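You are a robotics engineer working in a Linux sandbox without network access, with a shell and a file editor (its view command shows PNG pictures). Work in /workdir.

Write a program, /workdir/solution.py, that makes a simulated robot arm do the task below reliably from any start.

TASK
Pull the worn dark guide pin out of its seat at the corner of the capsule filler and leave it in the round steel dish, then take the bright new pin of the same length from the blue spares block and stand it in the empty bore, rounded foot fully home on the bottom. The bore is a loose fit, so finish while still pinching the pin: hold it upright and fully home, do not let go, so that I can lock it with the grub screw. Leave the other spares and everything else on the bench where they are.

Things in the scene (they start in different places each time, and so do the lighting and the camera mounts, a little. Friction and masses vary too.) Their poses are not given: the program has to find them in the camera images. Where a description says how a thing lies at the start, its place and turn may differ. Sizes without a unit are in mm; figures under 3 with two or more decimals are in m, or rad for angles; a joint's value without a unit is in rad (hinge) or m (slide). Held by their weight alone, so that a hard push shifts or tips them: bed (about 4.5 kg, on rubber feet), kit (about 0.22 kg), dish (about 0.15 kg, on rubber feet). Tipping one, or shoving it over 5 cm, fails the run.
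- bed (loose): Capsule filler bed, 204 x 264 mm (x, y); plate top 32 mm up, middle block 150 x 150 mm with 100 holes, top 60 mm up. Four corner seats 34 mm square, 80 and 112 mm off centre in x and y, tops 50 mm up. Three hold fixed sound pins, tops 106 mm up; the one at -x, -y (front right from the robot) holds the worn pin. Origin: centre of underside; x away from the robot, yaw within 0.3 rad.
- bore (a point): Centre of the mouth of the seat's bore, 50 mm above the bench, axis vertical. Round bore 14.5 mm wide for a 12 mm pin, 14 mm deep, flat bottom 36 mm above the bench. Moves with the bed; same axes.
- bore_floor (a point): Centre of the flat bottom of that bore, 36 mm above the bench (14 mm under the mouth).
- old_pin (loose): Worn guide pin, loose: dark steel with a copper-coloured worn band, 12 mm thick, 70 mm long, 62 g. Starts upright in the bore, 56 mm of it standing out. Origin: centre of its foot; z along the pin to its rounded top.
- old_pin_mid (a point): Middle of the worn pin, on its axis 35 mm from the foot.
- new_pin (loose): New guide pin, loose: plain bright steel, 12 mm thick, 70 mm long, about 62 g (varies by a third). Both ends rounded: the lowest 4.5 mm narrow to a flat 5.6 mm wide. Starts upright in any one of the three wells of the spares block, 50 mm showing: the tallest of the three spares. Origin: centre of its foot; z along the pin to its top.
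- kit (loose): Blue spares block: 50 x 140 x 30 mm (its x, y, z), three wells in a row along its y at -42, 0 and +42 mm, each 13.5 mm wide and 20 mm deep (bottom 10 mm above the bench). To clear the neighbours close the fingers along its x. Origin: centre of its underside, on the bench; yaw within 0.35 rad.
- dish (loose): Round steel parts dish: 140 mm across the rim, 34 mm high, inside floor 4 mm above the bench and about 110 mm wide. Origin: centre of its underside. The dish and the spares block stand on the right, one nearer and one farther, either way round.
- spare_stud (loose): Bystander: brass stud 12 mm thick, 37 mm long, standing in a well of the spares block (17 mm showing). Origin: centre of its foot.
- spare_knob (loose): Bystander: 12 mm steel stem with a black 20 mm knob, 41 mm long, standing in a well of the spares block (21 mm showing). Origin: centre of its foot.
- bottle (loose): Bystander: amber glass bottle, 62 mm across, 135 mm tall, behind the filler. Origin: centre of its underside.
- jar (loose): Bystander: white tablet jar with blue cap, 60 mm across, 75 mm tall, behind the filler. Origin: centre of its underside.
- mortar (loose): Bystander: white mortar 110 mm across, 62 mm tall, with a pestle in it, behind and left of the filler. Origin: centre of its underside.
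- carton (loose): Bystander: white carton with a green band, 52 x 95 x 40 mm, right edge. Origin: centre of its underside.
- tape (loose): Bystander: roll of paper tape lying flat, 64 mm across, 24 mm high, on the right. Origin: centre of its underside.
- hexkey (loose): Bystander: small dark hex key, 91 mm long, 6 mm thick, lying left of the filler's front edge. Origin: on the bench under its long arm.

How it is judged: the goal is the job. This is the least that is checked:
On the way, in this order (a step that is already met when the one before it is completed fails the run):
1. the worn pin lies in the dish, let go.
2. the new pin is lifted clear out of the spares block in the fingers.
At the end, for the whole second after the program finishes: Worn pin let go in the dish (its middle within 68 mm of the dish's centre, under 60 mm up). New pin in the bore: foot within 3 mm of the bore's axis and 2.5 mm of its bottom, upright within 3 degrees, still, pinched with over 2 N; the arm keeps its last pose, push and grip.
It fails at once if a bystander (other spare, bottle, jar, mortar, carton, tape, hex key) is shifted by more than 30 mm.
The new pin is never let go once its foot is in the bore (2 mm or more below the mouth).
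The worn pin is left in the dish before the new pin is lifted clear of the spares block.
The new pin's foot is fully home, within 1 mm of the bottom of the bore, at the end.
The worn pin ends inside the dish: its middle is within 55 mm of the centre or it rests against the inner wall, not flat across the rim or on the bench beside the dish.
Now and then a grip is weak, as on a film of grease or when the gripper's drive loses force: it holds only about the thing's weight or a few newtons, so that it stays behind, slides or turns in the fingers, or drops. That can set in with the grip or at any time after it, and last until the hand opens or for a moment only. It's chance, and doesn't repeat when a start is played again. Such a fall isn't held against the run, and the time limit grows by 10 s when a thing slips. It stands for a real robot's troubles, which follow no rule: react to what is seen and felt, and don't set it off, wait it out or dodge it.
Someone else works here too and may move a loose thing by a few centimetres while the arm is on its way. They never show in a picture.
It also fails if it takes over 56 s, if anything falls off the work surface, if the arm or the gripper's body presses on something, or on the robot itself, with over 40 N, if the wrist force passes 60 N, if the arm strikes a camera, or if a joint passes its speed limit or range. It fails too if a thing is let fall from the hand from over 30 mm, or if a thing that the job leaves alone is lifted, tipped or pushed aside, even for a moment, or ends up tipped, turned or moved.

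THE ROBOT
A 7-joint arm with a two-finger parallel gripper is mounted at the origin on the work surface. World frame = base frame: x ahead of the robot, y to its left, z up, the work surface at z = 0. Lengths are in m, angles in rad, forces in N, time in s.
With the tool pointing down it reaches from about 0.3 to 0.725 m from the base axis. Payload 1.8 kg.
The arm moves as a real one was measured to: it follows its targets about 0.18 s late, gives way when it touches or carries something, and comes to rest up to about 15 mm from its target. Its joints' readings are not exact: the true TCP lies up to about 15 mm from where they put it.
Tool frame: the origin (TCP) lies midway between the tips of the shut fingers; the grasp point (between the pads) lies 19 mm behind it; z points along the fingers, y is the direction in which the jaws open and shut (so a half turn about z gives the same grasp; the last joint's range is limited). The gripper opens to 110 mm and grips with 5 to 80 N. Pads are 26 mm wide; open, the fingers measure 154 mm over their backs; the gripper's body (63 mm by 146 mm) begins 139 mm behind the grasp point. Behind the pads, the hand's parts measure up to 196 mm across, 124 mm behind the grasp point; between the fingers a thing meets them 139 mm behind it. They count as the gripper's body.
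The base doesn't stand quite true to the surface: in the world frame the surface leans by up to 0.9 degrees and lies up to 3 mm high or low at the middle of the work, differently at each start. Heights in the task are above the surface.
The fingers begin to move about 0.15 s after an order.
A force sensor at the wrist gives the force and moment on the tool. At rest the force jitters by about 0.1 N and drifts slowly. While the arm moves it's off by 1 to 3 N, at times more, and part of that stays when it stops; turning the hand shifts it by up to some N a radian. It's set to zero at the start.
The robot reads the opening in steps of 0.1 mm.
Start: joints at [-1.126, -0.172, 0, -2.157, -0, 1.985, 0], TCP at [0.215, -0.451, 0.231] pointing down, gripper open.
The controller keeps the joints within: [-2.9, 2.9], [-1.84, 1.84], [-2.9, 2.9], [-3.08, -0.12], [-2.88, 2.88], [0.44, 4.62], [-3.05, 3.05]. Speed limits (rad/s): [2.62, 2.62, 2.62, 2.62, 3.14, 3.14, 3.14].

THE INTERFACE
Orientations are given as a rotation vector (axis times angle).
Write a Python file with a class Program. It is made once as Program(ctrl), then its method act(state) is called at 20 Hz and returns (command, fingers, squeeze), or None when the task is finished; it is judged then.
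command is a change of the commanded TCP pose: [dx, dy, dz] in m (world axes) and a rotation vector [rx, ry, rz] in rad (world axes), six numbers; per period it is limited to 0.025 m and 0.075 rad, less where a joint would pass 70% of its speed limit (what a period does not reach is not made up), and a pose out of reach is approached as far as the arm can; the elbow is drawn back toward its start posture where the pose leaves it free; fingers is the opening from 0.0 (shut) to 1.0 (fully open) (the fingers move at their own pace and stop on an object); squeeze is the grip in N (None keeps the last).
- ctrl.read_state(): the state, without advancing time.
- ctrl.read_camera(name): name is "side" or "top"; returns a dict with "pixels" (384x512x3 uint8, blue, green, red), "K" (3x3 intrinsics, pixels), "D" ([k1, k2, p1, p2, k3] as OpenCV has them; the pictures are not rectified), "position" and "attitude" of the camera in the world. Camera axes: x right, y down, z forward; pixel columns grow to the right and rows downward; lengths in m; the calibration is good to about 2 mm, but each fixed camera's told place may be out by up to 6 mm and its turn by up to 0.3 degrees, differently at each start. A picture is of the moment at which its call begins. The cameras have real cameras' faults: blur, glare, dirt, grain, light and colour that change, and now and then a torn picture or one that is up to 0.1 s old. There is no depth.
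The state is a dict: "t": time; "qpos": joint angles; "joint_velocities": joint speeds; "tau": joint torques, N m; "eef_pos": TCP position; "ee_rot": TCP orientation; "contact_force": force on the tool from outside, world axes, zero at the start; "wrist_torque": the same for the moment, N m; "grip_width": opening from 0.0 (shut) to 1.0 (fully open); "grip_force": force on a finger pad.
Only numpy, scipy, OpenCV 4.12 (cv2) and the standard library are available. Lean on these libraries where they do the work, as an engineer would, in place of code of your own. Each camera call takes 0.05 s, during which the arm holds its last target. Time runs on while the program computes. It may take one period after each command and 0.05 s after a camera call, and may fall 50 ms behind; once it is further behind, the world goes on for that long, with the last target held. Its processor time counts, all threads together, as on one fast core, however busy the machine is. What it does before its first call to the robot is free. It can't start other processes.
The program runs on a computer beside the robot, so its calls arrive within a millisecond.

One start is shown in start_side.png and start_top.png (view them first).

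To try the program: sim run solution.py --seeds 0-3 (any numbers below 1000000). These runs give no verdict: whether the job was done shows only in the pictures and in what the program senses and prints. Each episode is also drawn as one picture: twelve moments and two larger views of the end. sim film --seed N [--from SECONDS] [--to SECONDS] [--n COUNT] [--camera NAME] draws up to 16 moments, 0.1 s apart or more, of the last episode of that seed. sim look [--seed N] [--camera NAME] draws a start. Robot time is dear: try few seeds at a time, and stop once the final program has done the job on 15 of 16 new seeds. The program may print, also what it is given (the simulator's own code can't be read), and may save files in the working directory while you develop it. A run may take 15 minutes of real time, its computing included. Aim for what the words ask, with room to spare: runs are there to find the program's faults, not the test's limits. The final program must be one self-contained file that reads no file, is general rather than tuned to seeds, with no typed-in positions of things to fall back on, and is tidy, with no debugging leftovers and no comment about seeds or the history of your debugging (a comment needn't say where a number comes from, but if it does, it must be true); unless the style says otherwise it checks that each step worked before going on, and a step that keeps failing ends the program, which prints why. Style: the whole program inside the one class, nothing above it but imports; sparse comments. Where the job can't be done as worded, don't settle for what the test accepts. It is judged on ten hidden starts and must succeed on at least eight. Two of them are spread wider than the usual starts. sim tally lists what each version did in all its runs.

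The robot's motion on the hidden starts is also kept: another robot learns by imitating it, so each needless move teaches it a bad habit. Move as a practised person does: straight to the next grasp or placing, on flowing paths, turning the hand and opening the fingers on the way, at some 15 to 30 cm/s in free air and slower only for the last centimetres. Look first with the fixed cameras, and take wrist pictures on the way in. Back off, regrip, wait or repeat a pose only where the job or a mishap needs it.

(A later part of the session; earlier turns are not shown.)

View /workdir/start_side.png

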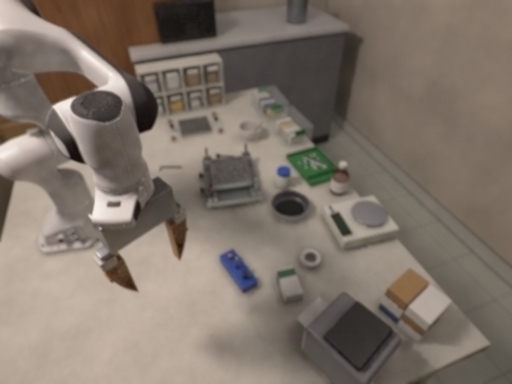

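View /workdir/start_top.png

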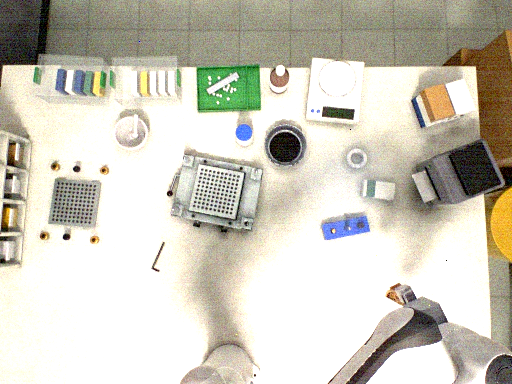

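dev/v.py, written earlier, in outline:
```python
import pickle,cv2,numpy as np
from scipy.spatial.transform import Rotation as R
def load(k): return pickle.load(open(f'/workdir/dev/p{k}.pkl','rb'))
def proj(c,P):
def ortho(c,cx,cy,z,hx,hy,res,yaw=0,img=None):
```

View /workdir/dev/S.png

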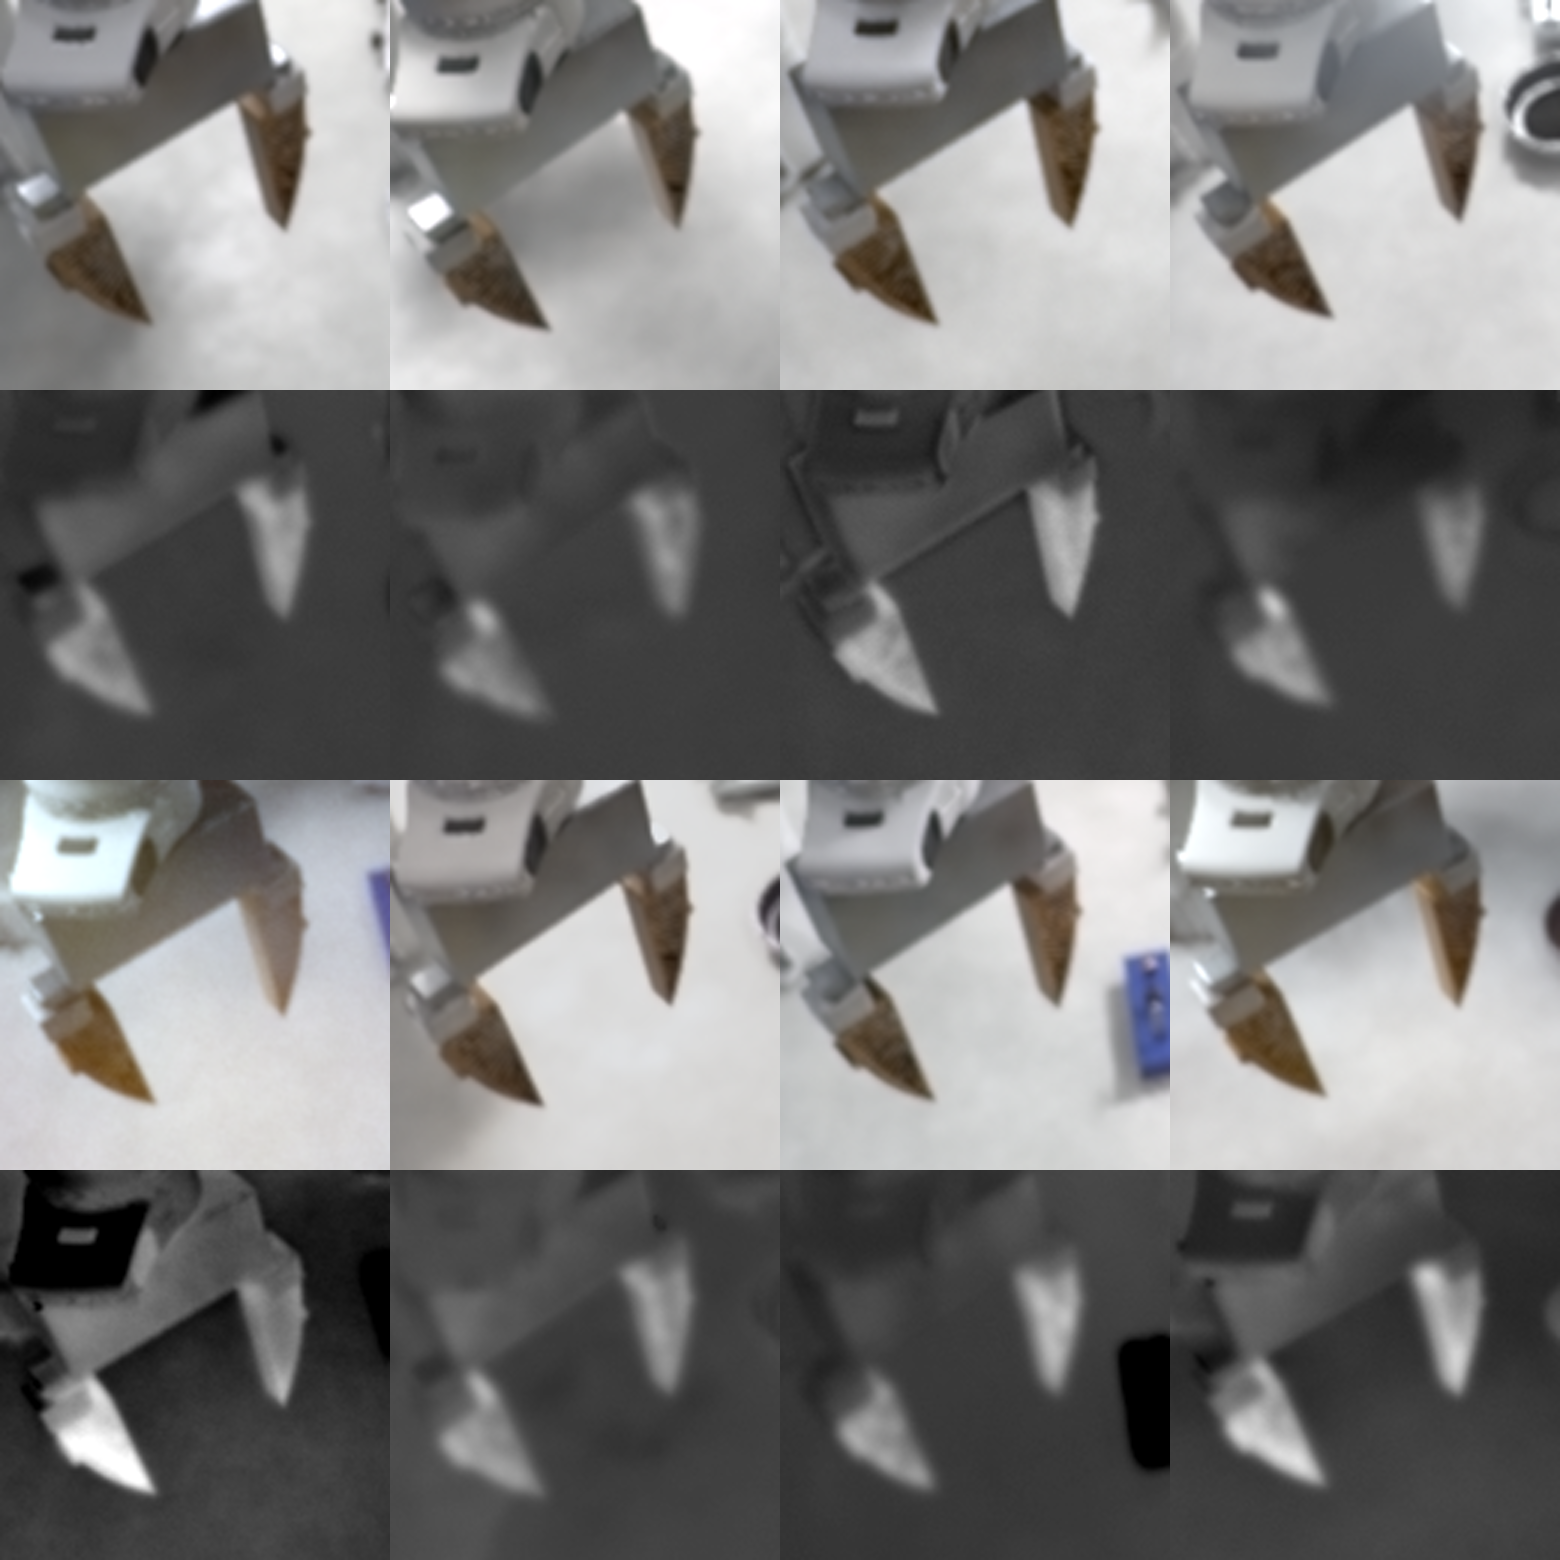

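```bash
cd /workdir/dev; cat > fit.py <<'E'
from v import *
from scipy.optimize import minimize
from scipy.ndimage import map_coordinates as mc
log,im=pickle.load(open('e1_0.pkl','rb'))
D=[(st,c) for n,tag,st,c in im if n=='side' and tag in 'start a b c d g'.split()]
for k in range(1,8):
    st,o=load(k); D.append((st,o[1][1]))
def feat(c):
    a=c['pixels'].astype(np.float32); a/=np.median(a[150:330,150:330],axis=(0,1))
    f=a.mean(2)+1.0*(a[...,0]-a[...,2])
    f=cv2.GaussianBlur(f,(0,0),.7)
    return np.gradient(f,axis=1),np.gradient(f,axis=0)
F=[feat(c) for st,c in D]
ds=np.array([0,.038,.075,.11])
def outline(st,c,p):
    w,t=p[:4],p[4:8]; H=[]
    Rm=R.from_rotvec(st['ee_rot'])
    for sg in(-1,1):
        V=[(a*w[i],sg*(st['grip_width']*.055+p[8]+b*t[i]),-ds[i]) for i in range(4) for a in(-1,1) for b in(0,1)]
        uv=proj(c,st['eef_pos']+Rm.apply(V)).astype(np.float32)
        idx=cv2.convexHull(uv,returnPoints=False).ravel(); H.append((uv[idx],np.array(V)[idx,2]))
    P=[];N=[]
    for j,(h,z) in enumerate(H):
        for a,b,za,zb in zip(h,np.roll(h,-1,0),z,np.roll(z,-1)):
            L=np.linalg.norm(b-a); n=max(1,int(round(L)))
            for u in (np.arange(n)+.5)/n:
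                q=a+u*(b-a)
                if za+u*(zb-za)<-.085 or cv2.pointPolygonTest(H[1-j][0],(float(q[0]),float(q[1])),True)>-1.5: continue
                P.append(q);N.append(np.array([b[1]-a[1],a[0]-b[0]])/n)
    return np.array(P),np.array(N)
def score(i,P,N,s):
    q=(P[None]+np.reshape(s,(-1,1,2))); co=[q[...,1],q[...,0]]
    r=mc(F[i][0],co,order=1)*N[:,0]+mc(F[i][1],co,order=1)*N[:,1]
    return r.sum(1)/np.linalg.norm(N,axis=1).sum()
p=np.array([.011,.013,.013,.013,.002,.02,.03,.036,0])
G=np.stack(np.meshgrid(np.arange(-8,8.1,.5),np.arange(-8,8.1,.5)),-1).reshape(-1,2)
for it in range(4):
    S=[]
    for i,(st,c) in enumerate(D):
        P,N=outline(st,c,p); s=G[score(i,P,N,G).argmax()]; s=s+G[score(i,P,N,s+G/12).argmax()]/12; S.append(s)
    def cost(x):
        return -sum(score(i,*outline(st,c,x[:9]/1e3),S[i]+[0,x[9]*.3])[0] for i,(st,c) in enumerate(D))
    r=minimize(cost,np.r_[p*1e3,0],method='Powell',bounds=[(x-3,x+3) for x in np.r_[p*1e3,0]],options=dict(maxiter=1,xtol=.1)); p=r.x[:9]/1e3; print(np.round(r.x,1),r.fun)
print(np.round(S,2))
O=[]
for i,(st,c) in enumerate(D):
    u=proj(c,st['eef_pos'])[0]; x,y=int(u[0])-55,int(u[1])-65
    o=cv2.resize(c['pixels'][y:y+100,x:x+100],None,fx=4,fy=4,interpolation=cv2.INTER_CUBIC)
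    for q in outline(st,c,p)[0]+S[i]: cv2.circle(o,tuple(((q-[x,y]+.5)*4).astype(int)),0,(0,255,0),-1)
    O.append(o)
while len(O)%4:O.append(O[0]*0)
cv2.imwrite('S.png',np.vstack([np.hstack(O[i:i+4]) for i in range(0,len(O),4)]))
E
time python3 fit.py
```

View /workdir/dev/S.png

```text
[ 9.4 12.3 12.9 13.7  3.1 20.4 31.7 38.   0.3 -0.9] -3.0828123
[ 9.5 11.5 12.6 15.3  3.4 20.8 32.2 39.   0.5 -0.5] -3.1116693
[ 9.5 11.1 13.  15.3  3.3 20.8 32.4 40.3  0.6 -0.2] -3.1217651
[ 9.5 11.1 12.9 15.2  3.5 20.9 32.8 39.2  0.6 -0.1] -3.1257274
[[ 0.08 -2.5 ]
 [-1.5  -1.92]
 [-2.71 -1.17]
 [-2.5  -0.62]
 [-2.54 -0.71]
 [-2.58 -0.88]
 [-2.46 -0.71]
 [-2.88 -0.12]
 [ 1.38 -2.25]
 [ 1.25 -3.54]
 [ 2.17 -5.42]
 [-0.17 -1.46]
 [-0.67 -3.12]
 [-1.25 -3.38]
 [ 1.   -5.04]]

real	0m16.990s
user	0m17.112s
sys	0m0.312s
```

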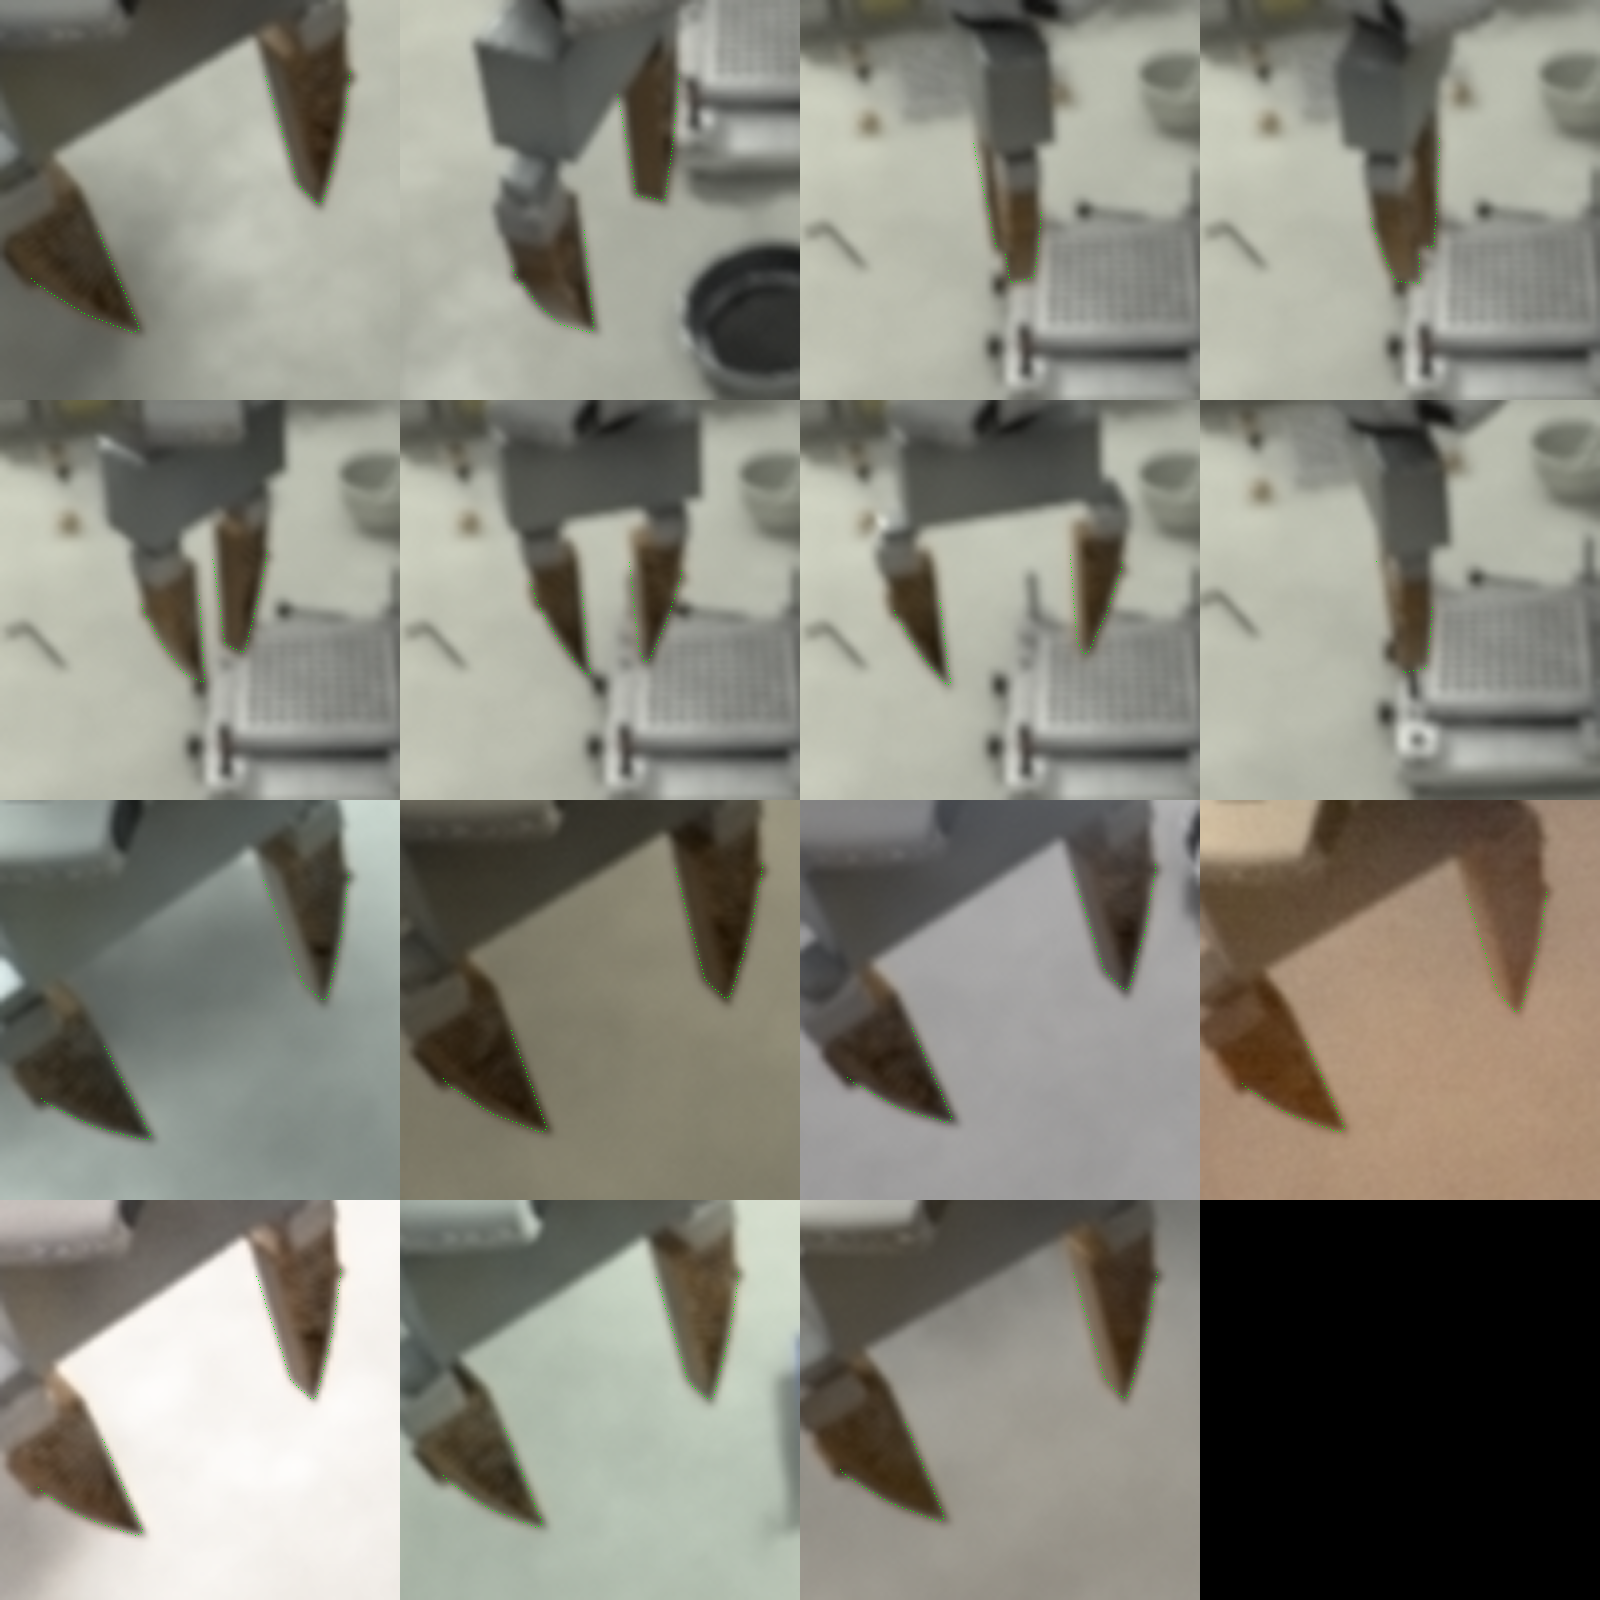

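```bash
cd /workdir; cat > solution.py <<'E'
import itertools

import cv2
import numpy as np
from scipy.ndimage import map_coordinates
from scipy.optimize import minimize
from scipy.spatial.transform import Rotation


class Program:
    """Swaps the worn guide pin for the new one.

    Things are placed on a map made by the top camera. A Kalman filter ties the joint
    readings and the side camera to that map, from pictures of the fingers and from touch.
    """

    BORE = np.array([-0.080, -0.112, 0.0])
    HOLE_PITCH = 0.013
    WELLS = (-0.042, 0.0, 0.042)
    MOUTH, BORE_FLOOR, WELL_FLOOR, DISH_FLOOR = 0.050, 0.036, 0.010, 0.004
    PIN_LENGTH, PIN_RADIUS, GRIP_DEPTH = 0.070, 0.006, 0.033
    CRUISE = 0.150
    SPEED, ACCEL, TURN_RATE = 0.27, 1.0, 1.1
    STROKE, OPENING, SQUEEZE = 0.110, 0.040, 40.0
    LEVER = 0.38
    # Finger sections: distance behind the tip, half width, thickness.
    FINGER = ((0.0, 0.0095, 0.0035), (0.038, 0.0112, 0.021), (0.075, 0.013, 0.033), (0.11, 0.015, 0.039))
    # Modified Denavit-Hartenberg rows: a, d, alpha in quarter turns.
    LINKS = ((0, 0.333, 0), (0, 0, -1), (0, 0.316, 1), (0.0825, 0, 1), (-0.0825, 0.384, -1), (0, 0, 1), (0.088, 0, 1))
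    WORK_CENTRE = np.array([0.5, -0.1, 0.0])

    class Failed(Exception):
        pass

    def __init__(self, ctrl):
        self.ctrl = ctrl
        self.state = ctrl.read_state()
        self.dt = 0.05
        self.ref = self.state["eef_pos"].copy()
        self.velocity = np.zeros(3)
        self.sent = (self.ref.copy(), Rotation.from_rotvec(self.state["ee_rot"]))
        self.ref_rot = self.sent[1]
        self.spin = 0.0
        self.trail = [(self.state["t"], self.ref.copy(), self.ref_rot)]
        self.trim = np.zeros(6)
        self.servo = np.ones(6)
        self.opening = self.STROKE
        self.zero = np.zeros(3)
        self.reach = 0.0
        # Calibration errors: joint offsets, base to map, base to side camera.
        self.errors = np.zeros(19)
        spread = [0.007] * 7 + [0.005, 0.005, 0.002, 0.008, 0.008, 0.003] + [0.0035] * 3 + [0.003] * 3
        self.cov = np.diag(np.square(spread))
        self.side_origin = self.WORK_CENTRE
        self.poses, self.sightings = {}, {}
        self.job = self.work()

    def act(self, state):
        self.dt = float(np.clip(state["t"] - self.state["t"], 0.05, 0.1))
        self.state = state
        try:
            next(self.job)
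        except StopIteration:
            return None
        except self.Failed as why:
            print(f"Stopped: {why}")
            return None
        return self.command(), self.opening / self.STROKE, self.SQUEEZE

    def note(self, *a):
        pass

    # The job

    def work(self):
        self.survey()
        yield from self.pull_old_pin()
        yield from self.leave_in_dish()
        yield from self.take_new_pin()
        yield from self.seat_new_pin()

    def pull_old_pin(self):
        self.opening = self.OPENING
        top = self.BORE_FLOOR + self.PIN_LENGTH
        yield from self.travel(lambda: (self.bore(top - self.GRIP_DEPTH), self.bore_yaw()),
                               top + 0.012, ("bed", "hand"))
        yield from self.pinch()
        if not self.holding():
            raise self.Failed("missed the worn pin")
        self.feel_bore()
        self.reach = self.tcp()[2] - self.BORE_FLOOR

    def leave_in_dish(self):
        def goal():
            return self.place(self.poses["dish"], [0, 0, self.DISH_FLOOR + self.reach + 0.006]), self.kit_yaw()
        yield from self.travel(goal, 0.045 + self.reach, ("dish", "kit"), clear=self.MOUTH + 0.006 + self.reach,
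                               tolerance=0.006, stop=False)
        yield from self.touch_down(0.020, 1.5)
        self.opening = self.OPENING
        while self.width() < 0.025:
            yield
        self.free()

    def take_new_pin(self):
        top = self.WELL_FLOOR + self.PIN_LENGTH
        clear = self.tcp()[2] + self.GRIP_DEPTH + 0.008
        self.reach = 0.0
        def goal():
            return self.place(self.poses["kit"], [0, self.well, top - self.GRIP_DEPTH]), self.kit_yaw()
        yield from self.travel(goal, top + 0.012, ("kit", "hand"), clear=clear)
        yield from self.pinch()
        if not self.holding():
            raise self.Failed("missed the new pin")
        self.reach = self.tcp()[2] - self.WELL_FLOOR

    def seat_new_pin(self):
        def goal():
            return self.bore(self.MOUTH + 0.006 + self.reach), self.bore_yaw()
        yield from self.travel(goal, 0.072 + self.reach, ("bed", "hand", "hand"), clear=0.038 + self.reach, stop=False)
        yield from self.touch_down(0.028, 5.0)
        for _ in range(10):
            yield
        self.note("end", self.tcp() - self.bore(self.BORE_FLOOR + self.reach), self.force())
        self.picture("side")

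    def bore(self, z):
        return self.place(self.poses["bed"], self.BORE + [0, 0, z])

    def bore_yaw(self):
        """Jaws in line with the side camera: touch gives one direction and sight the other."""
        ray = self.bore(0) - self.side_origin
        return np.arctan2(ray[1], ray[0]) - np.pi / 2

    def kit_yaw(self):
        return self.poses["kit"][2] - np.pi / 2

    # Motion

    def command(self):
        now = self.state["t"]
        self.trail = self.trail[-12:] + [(now, self.ref.copy(), self.ref_rot)]
        late = [p for p in self.trail if p[0] <= now - 0.14][-3:] or self.trail[:1]
        due = np.mean([p[1] for p in late], axis=0)
        due_rot = late[len(late) // 2][2]
        miss = np.r_[due - self.state["eef_pos"], (due_rot * self.rotation().inv()).as_rotvec()]
        drift = self.ref - due
        calm = np.r_[np.full(3, 1 / (1 + (np.linalg.norm(drift[:2]) / 0.012) ** 2)), 1, 1, 1]
        calm[2] /= 1 + (drift[2] / 0.008) ** 2
        calm[5] /= 1 + ((self.ref_rot * due_rot.inv()).magnitude() / 0.02) ** 2
        self.trim += 3.5 * self.dt * self.servo * calm * miss
        limit = np.repeat([0.018, 0.05], 3)
        self.trim = np.clip(self.trim, -limit, limit)
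        step = self.shorten(self.ref + self.trim[:3] - self.sent[0], 0.024)
        turn = self.shorten((Rotation.from_rotvec(self.trim[3:]) * self.ref_rot * self.sent[1].inv()).as_rotvec(), 0.072)
        self.sent = (self.sent[0] + step, Rotation.from_rotvec(turn) * self.sent[1])
        return np.r_[step, turn]

    def advance(self, wanted):
        self.velocity += self.shorten(wanted - self.velocity, 1.6 * self.ACCEL * self.dt)
        self.ref = self.ref + self.velocity * self.dt

    def braking_speed(self, distance, final=0.0):
        return min(self.SPEED, np.sqrt(final ** 2 + self.ACCEL * distance), final + 7 * distance)

    def travel(self, goal, safe, watch, clear=0.0, tolerance=0.001, stop=True):
        """Rise to `clear`, arc over the bench and come down on the goal, centred below `safe`."""
        start = self.ref[:2].copy()
        cruise = self.CRUISE + self.reach
        watch = itertools.cycle(watch)
        deadline = self.state["t"] + 7
        for tick in itertools.count():
            if self.state["t"] > deadline:
                raise self.Failed("the arm did not reach its goal")
            if tick % 2 == 0:
                self.look(next(watch))
            point, yaw = goal()
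            shift, tilt = self.correction()
            target = point - shift
            across = target[:2] - self.ref[:2]
            gap = np.linalg.norm(across)
            off = np.linalg.norm(target[:2] - self.state["eef_pos"][:2])
            height = self.tcp()[2]
            turn = (tilt.inv() * Rotation.from_euler("xz", [np.pi, yaw]) * self.ref_rot.inv()).as_rotvec()
            angle = np.linalg.norm(turn)
            level = np.interp(max(gap, 0.04 * angle), [0.004, 0.012, 0.07], [point[2], safe, cruise])
            rise = level - shift[2] - self.ref[2]
            near_start = np.linalg.norm(self.ref[:2] - start) < 0.03
            gate = np.clip((height - clear) / 0.02, 0, 1) if near_start else 1.0
            wanted = np.r_[gate * across / max(gap, 1e-9) * self.braking_speed(gap),
                           np.sign(rise) * self.braking_speed(abs(rise), 0.0 if stop or gap > 0.004 else 0.03)]
            if rise < 0 and self.ref[2] + shift[2] < safe + 0.01:
                wanted[2] = max(wanted[2], -0.10)
            self.advance(self.shorten(wanted, self.SPEED))
            self.spin = min(self.spin + 5 * self.dt, self.TURN_RATE, 6 * angle) if gate > 0 else 0.0
            self.ref_rot = Rotation.from_rotvec(self.shorten(turn, self.spin * self.dt)) * self.ref_rot
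            yield
            if stop:
                if off < tolerance and abs(height - point[2]) < 0.004:
                    self.velocity[:] = 0
                    return
            elif gap < 0.004 and abs(rise) < 0.002 and off < 2 * tolerance:
                return

    def touch_down(self, depth, press):
        self.zero = np.zeros(3)
        self.zero = self.force()
        self.servo[2] = 0
        bottom = self.state["eef_pos"][2] - depth - 0.01
        while self.force()[2] < press and self.state["eef_pos"][2] > bottom:
            self.advance(np.array([0, 0, -0.03]))
            if self.force()[2] > 1:
                self.servo[:] = 0
            yield
        self.velocity[:] = 0

    def free(self):
        self.ref = self.state["eef_pos"].copy()
        self.trail = [(self.state["t"], self.ref.copy(), self.ref_rot)]
        self.servo[:] = 1

    def pinch(self):
        self.zero = np.zeros(3)
        self.zero = self.force()
        self.before = self.state["eef_pos"].copy()
        self.servo[:] = 0
        self.opening = min(self.opening, 0.028)
        firm = 0
        for _ in range(30):
            self.opening = max(0.0, self.opening - 0.004)
            yield
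            firm += self.opening == 0 and (self.state["grip_force"] > 0.8 * self.SQUEEZE or self.width() < 0.003)
            if firm >= 2:
                break
        self.note("pinch", self.state["eef_pos"] - self.before, self.force(), self.width())
        self.free()

    # Touch

    def width(self):
        return self.state["grip_width"] * self.STROKE

    def holding(self):
        return 0.005 < self.width() < 0.015

    def rotation(self):
        return Rotation.from_rotvec(self.state["ee_rot"])

    def force(self):
        """Force on the fingers; sideways it comes from the moment, which is the quieter signal."""
        moment = self.state["wrist_torque"]
        return np.array([-moment[1] / self.LEVER, moment[0] / self.LEVER, self.state["contact_force"][2]]) - self.zero

    def feel_bore(self):
        """The pinched pin has drawn the hand to within the bore's play of its axis."""
        jaws = self.rotation().apply([0, 1, 0])
        play = 0.00125 * np.clip(self.force() @ jaws / 0.5, -1, 1)
        miss = (self.bore(self.tcp()[2]) - self.tcp()) @ jaws - play
        self.note("feel", miss, play)
        self.learn(jaws[None] @ self.to_map(self.state["eef_pos"]), [miss], [[0.0007 ** 2]], gate=np.inf)

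    # Calibration

    def joint_axes(self):
        frame, origin, axes = np.eye(3), np.zeros(3), []
        for (a, d, alpha), q in zip(self.LINKS, self.state["qpos"]):
            origin = origin + a * frame[:, 0]
            frame = frame @ Rotation.from_euler("XZ", [alpha * np.pi / 2, q]).as_matrix()
            origin = origin + d * frame[:, 2]
            axes.append((frame[:, 2], origin))
        return np.array(axes).transpose(1, 0, 2)

    @staticmethod
    def twist(arm):
        return np.hstack([np.eye(3), np.cross(np.eye(3), arm).T])

    def to_map(self, point):
        """Effect of the calibration errors on a point of the hand."""
        axes, origins = self.joint_axes()
        return np.hstack([np.cross(axes, point - origins).T, self.twist(point - self.WORK_CENTRE), np.zeros((3, 6))])

    def to_side(self, point):
        """Effect of the calibration errors on where the side camera sees a point of the map."""
        return np.hstack([np.zeros((3, 7)), -self.twist(point - self.WORK_CENTRE), self.twist(point - self.side_origin)])

    def correction(self):
        tilt = self.joint_axes()[0].T @ self.errors[:7] + self.errors[10:13]
        return self.to_map(self.state["eef_pos"]) @ self.errors, Rotation.from_rotvec(tilt)

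    def tcp(self):
        return self.state["eef_pos"] + self.correction()[0]

    def learn(self, rows, miss, noise, gate=14.0):
        spread = np.linalg.inv(rows @ self.cov @ rows.T + noise)
        if miss @ spread @ miss > gate:
            return False
        gain = self.cov @ rows.T @ spread
        self.errors += gain @ miss
        self.cov -= gain @ rows @ self.cov
        return True

    # Vision

    def picture(self, name):
        self.state = self.ctrl.read_state() | {"t": self.state["t"]}
        cam = self.ctrl.read_camera(name)
        image = cam["pixels"].astype(np.float32)
        cam["image"] = image / np.median(image[110:330:4, 150:370:4], axis=(0, 1)).clip(1).astype(np.float32)
        cam["axes"] = Rotation.from_rotvec(cam["attitude"]).as_matrix()
        if name == "side":
            self.side_origin = cam["position"]
            base, own = (Rotation.from_rotvec(self.errors[i:i + 3]).inv() for i in (10, 16))
            origin = cam["position"] - self.errors[13:16]
            cam["position"] = origin + self.twist(origin - self.WORK_CENTRE) @ self.errors[7:13]
            cam["axes"] = (base.inv() * own).as_matrix() @ cam["axes"]
        return cam

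    @staticmethod
    def project(cam, points):
        local = (np.asarray(points) - cam["position"]) @ cam["axes"]
        xy = local[..., :2] / local[..., 2:]
        r2 = np.sum(xy * xy, axis=-1, keepdims=True)
        k1, k2, _, _, k3 = cam["D"]
        return xy * (1 + r2 * (k1 + r2 * (k2 + r2 * k3))) * cam["K"].diagonal()[:2] + cam["K"][:2, 2]

    def pixel_rates(self, cam, point):
        return (self.project(cam, point + 0.001 * np.eye(3)) - self.project(cam, point)).T / 0.001

    @staticmethod
    def place(pose, points):
        c, s = np.cos(pose[2]), np.sin(pose[2])
        return np.asarray(points) @ np.array([[c, s, 0], [-s, c, 0], [0, 0, 1]]) + [pose[0], pose[1], 0]

    @staticmethod
    def shorten(vector, length):
        return vector * min(1.0, length / max(np.linalg.norm(vector), 1e-12))

    @staticmethod
    def sample(image, pixels):
        return map_coordinates(image, [pixels[..., 1], pixels[..., 0]], order=1, mode="nearest")

    @staticmethod
    def cylinder(*rings):
        turn = np.linspace(0, 2 * np.pi, 24, endpoint=False)
        return np.array([(r * np.cos(a), r * np.sin(a), z) for r, z in rings for a in turn])

    def solid(self, name):
        if name == "kit":
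            return np.array(list(itertools.product((-0.025, 0.025), (-0.07, 0.07), (0.0, 0.03))))
        return self.cylinder((0.057, 0.0), (0.070, 0.034))

    def outline(self, cam, vertices):
        """Points along the silhouette of a convex solid, and their outward normals in the picture."""
        pixels = self.project(cam, vertices)
        hull = cv2.convexHull(pixels.astype(np.float32), returnPoints=False).ravel()
        points, normals = [], []
        for a, b in zip(hull, np.roll(hull, -1)):
            du, dv = pixels[b] - pixels[a]
            count = max(1, round(np.hypot(du, dv)))
            points.extend(vertices[a] + np.outer((np.arange(count) + 0.5) / count, vertices[b] - vertices[a]))
            normals.extend([(dv / count, -du / count)] * count)
        return np.array(points), np.array(normals)

    @staticmethod
    def gradients(feature):
        smooth = cv2.GaussianBlur(feature, (0, 0), 0.7)
        return [cv2.Sobel(smooth, -1, dx, 1 - dx, scale=0.125) for dx in (1, 0)]

    def edge_score(self, gradients, pixels, normals):
        rise = sum(self.sample(g, pixels) * normals[:, i] for i, g in enumerate(gradients))
        return np.mean(np.tanh(rise / 0.25), axis=-1)

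    def best_shift(self, gradients, pixels, normals, span):
        best = np.zeros(2)
        for step, count in ((1.0, span), (0.25, 3), (0.06, 3)):
            ticks = np.arange(-count, count + 1) * step
            shifts = best + np.stack(np.meshgrid(ticks, ticks), axis=-1).reshape(-1, 2)
            scores = self.edge_score(gradients, pixels + shifts[:, None], normals)
            best = shifts[scores.argmax()]
        return best, scores.max()

    @staticmethod
    def feature(cam, name):
        """An image in which the named thing is darker than its surroundings."""
        weights = {"kit": (-0.8, 0.0, 1.1), "hand": (1.2, 0.3, -0.5)}.get(name, (0.3, 0.4, 0.3))
        return cam["image"] @ np.array(weights, np.float32)

    def plan_view(self, cam, image, centre, half, z, step):
        xs, ys = (c + np.arange(-round(h / step), round(h / step) + 1) * step for c, h in zip(centre, half))
        grid = np.stack(np.meshgrid(xs, ys, z, indexing="ij"), axis=-1)[:, :, 0]
        return cv2.remap(image, self.project(cam, grid).astype(np.float32), None, cv2.INTER_CUBIC), grid

    @staticmethod
    def scan(view, grid, template, yaws):
        best = (-np.inf, None)
        for yaw in yaws:
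            patch = template(yaw)
            _, score, _, (col, row) = cv2.minMaxLoc(cv2.matchTemplate(view, patch, cv2.TM_CCOEFF))
            if score > best[0]:
                best = (score, np.r_[grid[row + len(patch) // 2, col + len(patch) // 2, :2], yaw])
        return best[1]

    @staticmethod
    def polish(score, pose):
        simplex = np.vstack([np.zeros(3), np.eye(3)])
        unit = np.array([0.0015, 0.0015, 0.02])
        fit = minimize(lambda v: -score(pose + v * unit), np.zeros(3), method="Nelder-Mead",
                       options={"initial_simplex": simplex, "xatol": 0.05, "fatol": 1.0, "maxfev": 80})
        return pose + fit.x * unit, -fit.fun

    def find_bed(self, cam, centre, span, yaws):
        """Pose of the grid of holes, and the share of them that shows."""
        step = 0.002
        view, grid = self.plan_view(cam, self.feature(cam, "bed"), centre, np.add(span, 0.08), 0.06, step)
        view = np.log(view.clip(0) + 0.15)
        ring = cv2.circle(np.zeros((7, 7), np.uint8), (3, 3), 3, 1)
        spots = np.tanh((cv2.erode(view, ring) - view).clip(0) / 0.15)
        dips = cv2.GaussianBlur(view, (0, 0), 2.0) - cv2.GaussianBlur(view, (0, 0), 0.7)
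        ticks = (np.arange(10) - 4.5) * self.HOLE_PITCH
        holes = np.array(list(itertools.product(ticks, ticks, [0.0])))

        def template(yaw):
            patch = np.zeros((85, 85), np.float32)
            rows, cols = np.rint(self.place((0, 0, yaw), holes)[:, :2] / step + 42).astype(int).T
            patch[rows, cols] = 1
            return cv2.GaussianBlur(patch, (0, 0), 1.0)

        def at_holes(image, pose):
            return self.sample(image, (self.place(pose, holes) - grid[0, 0])[:, 1::-1] / step)

        pose = self.scan(spots, grid, template, yaws)
        seen = at_holes(spots, pose) > 0.2
        pose, _ = self.polish(lambda p: at_holes(dips, p) @ seen, pose)
        return pose, np.mean(at_holes(spots, pose) > 0.2)

    def find_solid(self, cam, name, centre, span, yaws):
        """Pose of the spares block or the dish, and the strength of its outline."""
        step, z = 0.003, 0.03
        feature, solid = self.feature(cam, name), self.solid(name)
        view, grid = self.plan_view(cam, feature, centre, np.add(span, 0.12), z, step)

        def template(yaw):
            rays = self.place((*centre, yaw), solid) - cam["position"]
            flat = cam["position"] + rays * (z - cam["position"][2]) / rays[:, 2:]
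            corners = np.rint(((flat[:, :2] - centre) / step + 40)[:, ::-1] * 16).astype(np.int32)
            inside = cv2.fillConvexPoly(np.zeros((81, 81), np.float32), cv2.convexHull(corners), 1, shift=4)
            return cv2.GaussianBlur(inside, (0, 0), 4) - inside

        pose = self.scan(view, grid, template, yaws)
        points, normals = self.outline(cam, self.place(pose, solid))
        local = self.place((0, 0, -pose[2]), points - [*pose[:2], 0])
        gradients = self.gradients(feature)
        turns = np.array([1, 1, name == "kit"])
        pose, score = self.polish(
            lambda p: self.edge_score(gradients, self.project(cam, self.place(p * turns, local)), normals), pose)
        return pose * turns, score

    def find(self, cam, name):
        if name in self.poses:
            centre, span, yaw, swing = self.poses[name][:2], (0.07, 0.07), self.poses[name][2], 0.3
        else:
            centre, span, yaw, swing = (0.53, 0.08 if name == "bed" else -0.24), (0.22, 0.24), 0.0, 0.55
        yaws = yaw + np.arange(-swing, swing + 0.01, 0.05)
        if name == "bed":
            return self.find_bed(cam, centre, span, yaws)
        return self.find_solid(cam, name, centre, span, yaws[::2] if name == "kit" else [0.0])

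    def find_well(self, cam):
        """Scores for the new pin in each well: the others hold the brass stud and the black knob."""
        brass, knob = [], []
        for y in self.WELLS:
            cap, rim = (self.project(cam, self.place(self.poses["kit"], self.cylinder(*rings) + [0, y, 0]))
                        for rings in (((0.001, 0.047), (0.003, 0.047)), ((0.002, 0.047), (0.005, 0.047), (0.008, 0.045))))
            brass.append(self.sample(cam["image"][..., 2] - cam["image"][..., 0], cap).mean())
            knob.append(-self.sample(cam["image"][..., 0], rim).mean())
        self.note("well", np.round(brass, 2), np.round(knob, 2))
        scores = np.full(3, -np.inf)
        for pin, stud, black in itertools.permutations(range(3)):
            scores[pin] = max(scores[pin], brass[stud] + knob[black])
        return scores

    def survey(self):
        wells = np.zeros(3)
        for _ in range(8):
            top, side = self.picture("top"), self.picture("side")
            before = dict(self.poses)
            found = {name: self.find(top, name) for name in ("bed", "kit", "dish")}
            self.note("survey", found)
            self.poses = {name: pose for name, (pose, score) in found.items() if score > 0.15}
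            if len(self.poses) < 3:
                continue
            wells += self.find_well(top)
            if len(before) == 3 and all(np.linalg.norm((before[n] - self.poses[n])[:2]) < 0.0015 for n in before):
                break
        else:
            raise self.Failed("the filler, the spares block and the dish were not all found")
        self.well = self.WELLS[wells.argmax()]
        self.sightings = {name: [pose] for name, pose in self.poses.items()}
        self.register(side, "kit", self.place(self.poses["kit"], self.solid("kit")), 9, (0.25, 0.4))
        side = self.picture("side")
        self.register(side, "dish", self.place(self.poses["dish"], self.solid("dish")), 4, (0.6, 0.8))
        side = self.picture("side")
        pin = self.cylinder((self.PIN_RADIUS, self.MOUTH), (self.PIN_RADIUS, self.BORE_FLOOR + self.PIN_LENGTH - 0.003))
        self.register(side, "pin", self.bore(0) + pin, 2, (0.25, 1.5))
        self.see_hand(self.picture("side"), 10)

    def register(self, cam, name, vertices, span, noise):
        points, normals = self.outline(cam, vertices)
        shift, score = self.best_shift(self.gradients(self.feature(cam, name)), self.project(cam, points), normals, span)
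        centre = vertices.mean(axis=0)
        ok = self.learn(self.pixel_rates(cam, centre) @ self.to_side(centre), shift, np.diag(np.square(noise)))
        self.note("register", name, shift, score, ok)

    def see_hand(self, cam, span=4):
        shift, tilt = self.correction()
        tcp, hand = self.state["eef_pos"] + shift, tilt * self.rotation()
        fingers = [tcp + hand.apply([(a * half, side * (self.width() / 2 + 0.0006 + b * thick), -back)
                                     for back, half, thick in self.FINGER for a in (-1, 1) for b in (0, 1)])
                   for side in (-1, 1)]
        pixels, normals = [], []
        for finger, other in (fingers, fingers[::-1]):
            cover = cv2.convexHull(self.project(cam, other).astype(np.float32))
            points, outward = self.outline(cam, finger)
            for pixel, normal, back in zip(self.project(cam, points), outward, hand.inv().apply(tcp - points)[:, 2]):
                if back < 0.085 and cv2.pointPolygonTest(cover, tuple(pixel), True) < -1.5:
                    pixels.append(pixel)
                    normals.append(normal)
        if len(pixels) < 20:
            return
        normals = np.array(normals)
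        miss, score = self.best_shift(self.gradients(self.feature(cam, "hand")), np.array(pixels), normals, span)
        centre = tcp + hand.apply([0, 0, -0.04])
        rates = self.pixel_rates(cam, centre)
        axes, origins = self.joint_axes()
        smear = 0.04 * rates @ np.cross(axes, centre - origins).T @ self.state["joint_velocities"]
        noise = 3 * np.linalg.inv(normals.T @ normals) + 0.2 ** 2 * np.eye(2) + np.outer(smear, smear)
        self.cov[:7, :7] += 0.0004 ** 2 * np.eye(7)
        ok = score > 0.12 and self.learn(rates @ (self.to_map(centre) + self.to_side(centre)), miss, noise)
        self.note("hand", tcp, miss, score, ok, np.sqrt(np.diag(noise)), self.correction()[0] * 1e3)

    def look(self, name):
        if name == "hand":
            return self.see_hand(self.picture("side"))
        pose, score = self.find(self.picture("top" if name == "bed" else "side"), name)
        self.note("look", name, (pose - self.poses[name]) * 1e3, score)
        if score < 0.15:
            return
        seen = self.sightings[name] = self.sightings[name][-3:] + [pose]
        alike = [p for p in seen if np.linalg.norm((p - pose) * [1, 1, 0.05]) < 0.003]
        if len(alike) > 1:
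            self.poses[name] = np.median(alike, axis=0)
E
cat > rec.py <<'E'
import sys, pickle, os, time
import numpy as np
sys.path.insert(0,'/workdir')
import solution
np.set_printoptions(precision=3,suppress=True,linewidth=200)
class Tap:
    def __init__(s,c): s.c=c; s.im=[]
    def read_state(s): return s.c.read_state()
    def read_camera(s,n):
        st=s.c.read_state(); c=s.c.read_camera(n); s.im.append((n,st,dict(c))); return c
class Program(solution.Program):
    def __init__(s,ctrl):
        s.log=[]; s.notes=[]; super().__init__(Tap(ctrl))
        s.k=len([f for f in os.listdir('/workdir/dev') if f.startswith('r_')])
    def note(s,*a): s.notes.append('%.2f '%s.state['t']+' '.join(('%.4f'%x if isinstance(x,float) else str(x)) for x in a))
    def act(s,st):
        out=None
        try:
            out=super().act(st)
            s.log.append(dict(st,ref=s.ref.copy(),cmd=s.sent[0].copy(),refrot=s.ref_rot.as_rotvec(),trim=s.trim.copy(),errors=s.errors.copy(),poses=dict(s.poses),reach=s.reach,op=s.opening,F=s.force(),tcp=s.tcp()))
        finally:
            if out is None or st['t']>54:
                pickle.dump((s.log,s.ctrl.im,s.notes),open(f'/workdir/dev/r_{s.k}.pkl','wb'))
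                if out is None:
                    print('rec',s.k)
                    for n in s.notes:
                        if n.split()[1] not in('hand','look','survey','well','register','pin'): print(n)
        return out
E
cat > dev/off.py <<'E'
import sys,time; sys.path.insert(0,'/workdir')
from v import *
import solution
np.set_printoptions(precision=3,suppress=True,linewidth=200)
class C:
    def __init__(s,k): s.st,o=load(k); s.o={n:[c for m,c in o if m==n] for n in('top','side')}; s.i={'top':0,'side':0}
    def read_state(s): return s.st
    def read_camera(s,n): s.i[n]+=1; return dict(s.o[n][(s.i[n]-1)%4])
class P(solution.Program):
    def note(s,*a): print('  ',*a)
for k in range(8):
    print(k);p=P(C(k)); t=time.time(); p.survey(); print('  well',p.well,time.time()-t)
    for n in('bed','kit','dish','hand'):
        t=time.time();p.look(n);print('      ',round(time.time()-t,3))
E
cd dev; OMP_NUM_THREADS=1 python3 off.py
```

```text
0
   survey {'bed': (array([ 0.553,  0.006, -0.293]), np.float64(1.0)), 'kit': (array([ 0.6  , -0.29 , -0.351]), np.float64(0.6524802165699645)), 'dish': (array([ 0.449, -0.285,  0.   ]), np.float64(0.4007641501685188))}
   well [-0.27  0.45  0.03] [-0.47 -0.43 -0.17]
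   survey {'bed': (array([ 0.553,  0.006, -0.295]), np.float64(1.0)), 'kit': (array([ 0.6  , -0.29 , -0.351]), np.float64(0.6516473609293261)), 'dish': (array([ 0.449, -0.285, -0.   ]), np.float64(0.40118929750902915))}
   well [-0.26  0.45  0.03] [-0.47 -0.43 -0.17]
   register kit [-1.81  0.63] 0.3018594752720181 True
   register dish [0.06 1.56] 0.30110702839684 True
   register pin [ 0.25 -0.12] 0.3471286934571276 True
   hand [ 0.219 -0.452  0.233] [ 1.06 -3.5 ] 0.5961310650257896 True [0.285 0.38 ] [7.607 4.87  5.081]
  well -0.042 0.3836805820465088
   look bed [-0.014  0.078  0.609] 1.0
       0.065
   look kit [0.035 0.626 1.748] 0.3022597019964434
       0.036
   look dish [-1.863 -5.997  0.   ] 0.30571900094962284
       0.021
   hand [ 0.223 -0.447  0.237] [0.06 0.12] 0.5963543358893587 True [0.284 0.382] [7.629 4.791 4.972]
       0.01
1
   survey {'bed': (array([0.643, 0.102, 0.268]), np.float64(1.0)), 'kit': (array([ 0.454, -0.215,  0.027]), np.float64(0.6271475755224731)), 'dish': (array([ 0.667, -0.195,  0.   ]), np.float64(0.6309824223622426))}
   well [ 0.07  0.54 -0.09] [-0.18 -0.45 -0.64]
   survey {'bed': (array([0.643, 0.102, 0.27 ]), np.float64(1.0)), 'kit': (array([ 0.454, -0.215,  0.027]), np.float64(0.6255126728519307)), 'dish': (array([ 0.667, -0.195, -0.   ]), np.float64(0.6306819824548167))}
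   well [ 0.08  0.53 -0.09] [-0.18 -0.45 -0.64]
   register kit [2.94 2.25] 0.3661689006376935 True
   register dish [0.62 2.56] 0.41901780947804657 True
   register pin [-1.12  0.75] 0.12726490327470946 True
   hand [ 0.211 -0.447  0.232] [-0.25 -4.81] 0.558992854431075 True [0.294 0.366] [-1.887 13.305  4.982]
  well 0.042 0.3493311405181885
   look bed [ 0.  0. -0.] 1.0
       0.055
   look kit [ 1.169  1.561 -7.286] 0.3594274211978035
       0.034
   look dish [ -1.852 -11.469   0.   ] 0.4238218317846115
       0.015
   hand [ 0.213 -0.438  0.237] [0.   0.19] 0.5413851102070033 True [0.293 0.37 ] [-1.981 13.202  4.804]
       0.011
2
   survey {'bed': (array([0.564, 0.171, 0.051]), np.float64(1.0)), 'kit': (array([ 0.614, -0.238,  0.02 ]), np.float64(0.5944900421563369)), 'dish': (array([ 0.516, -0.373, -0.   ]), np.float64(0.5329008401688541))}
   well [ 0.14 -0.09  0.45] [-0.16 -0.51 -0.44]
   survey {'bed': (array([0.564, 0.171, 0.051]), np.float64(1.0)), 'kit': (array([ 0.614, -0.238,  0.019]), np.float64(0.5940397690586526)), 'dish': (array([ 0.516, -0.373, -0.   ]), np.float64(0.5301854316872237))}
   well [ 0.15 -0.09  0.42] [-0.17 -0.52 -0.46]
   register kit [-0.5   0.25] 0.1555913131784957 True
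   register dish [0.25 3.75] 0.3030386082897587 False
   register pin [0.69 2.5 ] 0.1622451126153957 True
   hand [ 0.215 -0.455  0.232] [ 1.   -4.06] 0.6730694332650043 True [0.279 0.376] [4.164 2.696 3.286]
  well 0.0 0.29308438301086426
   look bed [-0.09  -0.122 -0.292] 1.0
       0.083
   look kit [ -0.689   0.127 -19.019] 0.15599417468940097
       0.051
   look dish [ -5.296 -14.093   0.   ] 0.3183066851821097
       0.025
   hand [ 0.22  -0.449  0.235] [0.13 0.13] 0.6710922973823176 True [0.278 0.381] [4.263 2.579 3.194]
       0.017
3
   survey {'bed': (array([ 0.55 ,  0.078, -0.245]), np.float64(1.0)), 'kit': (array([ 0.608, -0.225, -0.249]), np.float64(0.6852195383159837)), 'dish': (array([ 0.423, -0.146, -0.   ]), np.float64(0.48012803010424815))}
   well [ 0.51  0.   -0.18] [-0.35 -0.06 -0.41]
   survey {'bed': (array([ 0.55 ,  0.078, -0.245]), np.float64(1.0)), 'kit': (array([ 0.608, -0.225, -0.248]), np.float64(0.6644052950788493)), 'dish': (array([ 0.423, -0.146, -0.   ]), np.float64(0.4483898642954059))}
   well [ 0.46  0.04 -0.16] [-0.4  -0.11 -0.44]
   register kit [-1.25 -0.75] 0.22656353508035318 True
   register dish [-0.56 -4.81] 0.24663003504421127 False
   register pin [0.81 1.12] 0.3698407150558734 True
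   hand [ 0.216 -0.456  0.232] [ 2.37 -4.94] 0.6287281069858641 True [0.291 0.376] [7.685 2.145 3.908]
  well 0.042 0.38918423652648926
   look bed [0.06  0.042 0.738] 1.0
       0.082
   look kit [-0.833  0.179  5.091] 0.22597528790157087
       0.05
   look dish [ -3.554 -20.394   0.   ] 0.2537554977581634
       0.027
   hand [ 0.223 -0.45   0.236] [0.25 0.31] 0.629704310182787 True [0.29 0.38] [7.864 1.855 3.685]
       0.019
4
   survey {'bed': (array([ 0.535,  0.175, -0.257]), np.float64(1.0)), 'kit': (array([ 0.405, -0.171, -0.024]), np.float64(0.6640291974874304)), 'dish': (array([ 0.513, -0.344,  0.   ]), np.float64(0.5927910870425277))}
   well [0.36 0.01 0.77] [-0.29 -0.76 -0.56]
   survey {'bed': (array([ 0.534,  0.175, -0.256]), np.float64(1.0)), 'kit': (array([ 0.406, -0.171, -0.024]), np.float64(0.6511292276381556)), 'dish': (array([ 0.513, -0.344,  0.   ]), np.float64(0.589433720784042))}
   well [0.35 0.02 0.75] [-0.26 -0.71 -0.52]
   register kit [ 0.31 -1.25] 0.2712235636287227 True
   register dish [0.88 1.69] 0.4591636675279739 True
   register pin [-0.63  1.19] 0.11450818473607137 True
   hand [ 0.213 -0.45   0.232] [-0.06 -0.87] 0.7230953522999768 True [0.29  0.382] [-1.538  3.357  1.309]
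  well 0.0 0.33224010467529297
   look bed [ 0.032 -0.056 -0.344] 1.0
       0.06
   look kit [0.706 2.664 9.417] 0.27163301370270954
       0.031
   look dish [ 0.73  -6.469  0.   ] 0.4599348349291538
       0.02
   hand [ 0.214 -0.448  0.233] [0.   0.06] 0.7057827497815824 True [0.291 0.384] [-1.56   3.307  1.268]
       0.011
5
   survey {'bed': (array([ 0.511,  0.165, -0.134]), np.float64(1.0)), 'kit': (array([ 0.653, -0.26 , -0.186]), np.float64(0.5948038807830874)), 'dish': (array([ 0.452, -0.194, -0.   ]), np.float64(0.45735460324991956))}
   well [-0.2   0.03  0.35] [-0.53 -0.19 -0.42]
   survey {'bed': (array([ 0.511,  0.165, -0.133]), np.float64(1.0)), 'kit': (array([ 0.653, -0.26 , -0.187]), np.float64(0.594866217499897)), 'dish': (array([ 0.452, -0.194, -0.   ]), np.float64(0.45750565800689025))}
   well [-0.2   0.03  0.34] [-0.53 -0.19 -0.42]
   register kit [0.25 0.06] 0.2826521768300045 True
   register dish [0.38 2.19] 0.3157245315692627 True
   register pin [-0.56 -1.56] 0.2666408592972992 True
   hand [ 0.216 -0.449  0.234] [-0.5  -3.81] 0.6752606623257182 True [0.288 0.379] [2.547 9.015 5.964]
  well -0.042 0.34276485443115234
   look bed [0.007 0.048 0.365] 1.0
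       0.08
   look kit [  0.569   1.839 -17.097] 0.2787410114115572
       0.046
   look dish [-0.668 -9.864  0.   ] 0.32579081162190254
       0.023
   hand [ 0.218 -0.443  0.238] [-0.06  0.  ] 0.6692872218194563 True [0.287 0.379] [2.479 9.03  5.972]
       0.016
6
   survey {'bed': (array([ 0.611,  0.054, -0.164]), np.float64(1.0)), 'kit': (array([ 0.37 , -0.293, -0.15 ]), np.float64(0.6703861239096826)), 'dish': (array([ 0.529, -0.181, -0.   ]), np.float64(0.5649860619949679))}
   well [-0.24  0.04  0.5 ] [-0.42 -0.07 -0.34]
   survey {'bed': (array([ 0.61 ,  0.054, -0.164]), np.float64(1.0)), 'kit': (array([ 0.37 , -0.293, -0.151]), np.float64(0.6594202138169358)), 'dish': (array([ 0.529, -0.181, -0.   ]), np.float64(0.5564162652826072))}
   well [-0.24  0.05  0.48] [-0.43 -0.09 -0.36]
   register kit [-1.44 -0.81] 0.28373537257394926 True
   register dish [0.06 1.94] 0.30054390433126105 True
   register pin [-0.31 -0.5 ] 0.1468041907342446 True
   hand [ 0.216 -0.455  0.231] [-0.44 -3.5 ] 0.6281791753029473 True [0.287 0.386] [2.341 3.15  3.002]
  well -0.042 0.3582780361175537
   look bed [ 0.058 -0.014 -0.061] 1.0
       0.08
   look kit [ 0.496  1.211 -4.977] 0.28453764488888
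       0.035
   look dish [-3.286 -8.642  0.   ] 0.30665002950459946
       0.019
   hand [ 0.218 -0.449  0.235] [-0.06  0.13] 0.5812273839494265 True [0.284 0.373] [2.214 3.08  2.892]
       0.014
7
   survey {'bed': (array([ 0.654,  0.115, -0.075]), np.float64(1.0)), 'kit': (array([ 0.593, -0.305,  0.248]), np.float64(0.6482261720359838)), 'dish': (array([ 0.436, -0.206,  0.   ]), np.float64(0.5299807591416555))}
   well [ 0.47  0.04 -0.25] [-0.37 -0.07 -0.48]
   survey {'bed': (array([ 0.654,  0.115, -0.075]), np.float64(1.0)), 'kit': (array([ 0.593, -0.305,  0.252]), np.float64(0.6312711832996434)), 'dish': (array([ 0.436, -0.206,  0.   ]), np.float64(0.5328113005355797))}
   well [ 0.4  -0.02 -0.18] [-0.35 -0.07 -0.44]
   register kit [ 0.12 -2.63] 0.29899295687885286 True
   register dish [0.69 1.19] 0.3486310546160499 True
   register pin [0.37 0.75] 0.12254917415599528 True
   hand [ 0.214 -0.457  0.232] [ 0.31 -3.57] 0.7345031973011497 True [0.285 0.379] [1.182 0.223 3.456]
  well 0.042 0.3454594612121582
   look bed [-0.004 -0.051  0.044] 1.0
       0.081
   look kit [  0.03    1.679 -15.19 ] 0.3037740680190266
       0.045
   look dish [ 0.801 -6.692  0.   ] 0.35224311069309144
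       0.023
   hand [ 0.217 -0.452  0.236] [0.   0.06] 0.7483345684882107 True [0.284 0.383] [1.157 0.191 3.403]
       0.014
```

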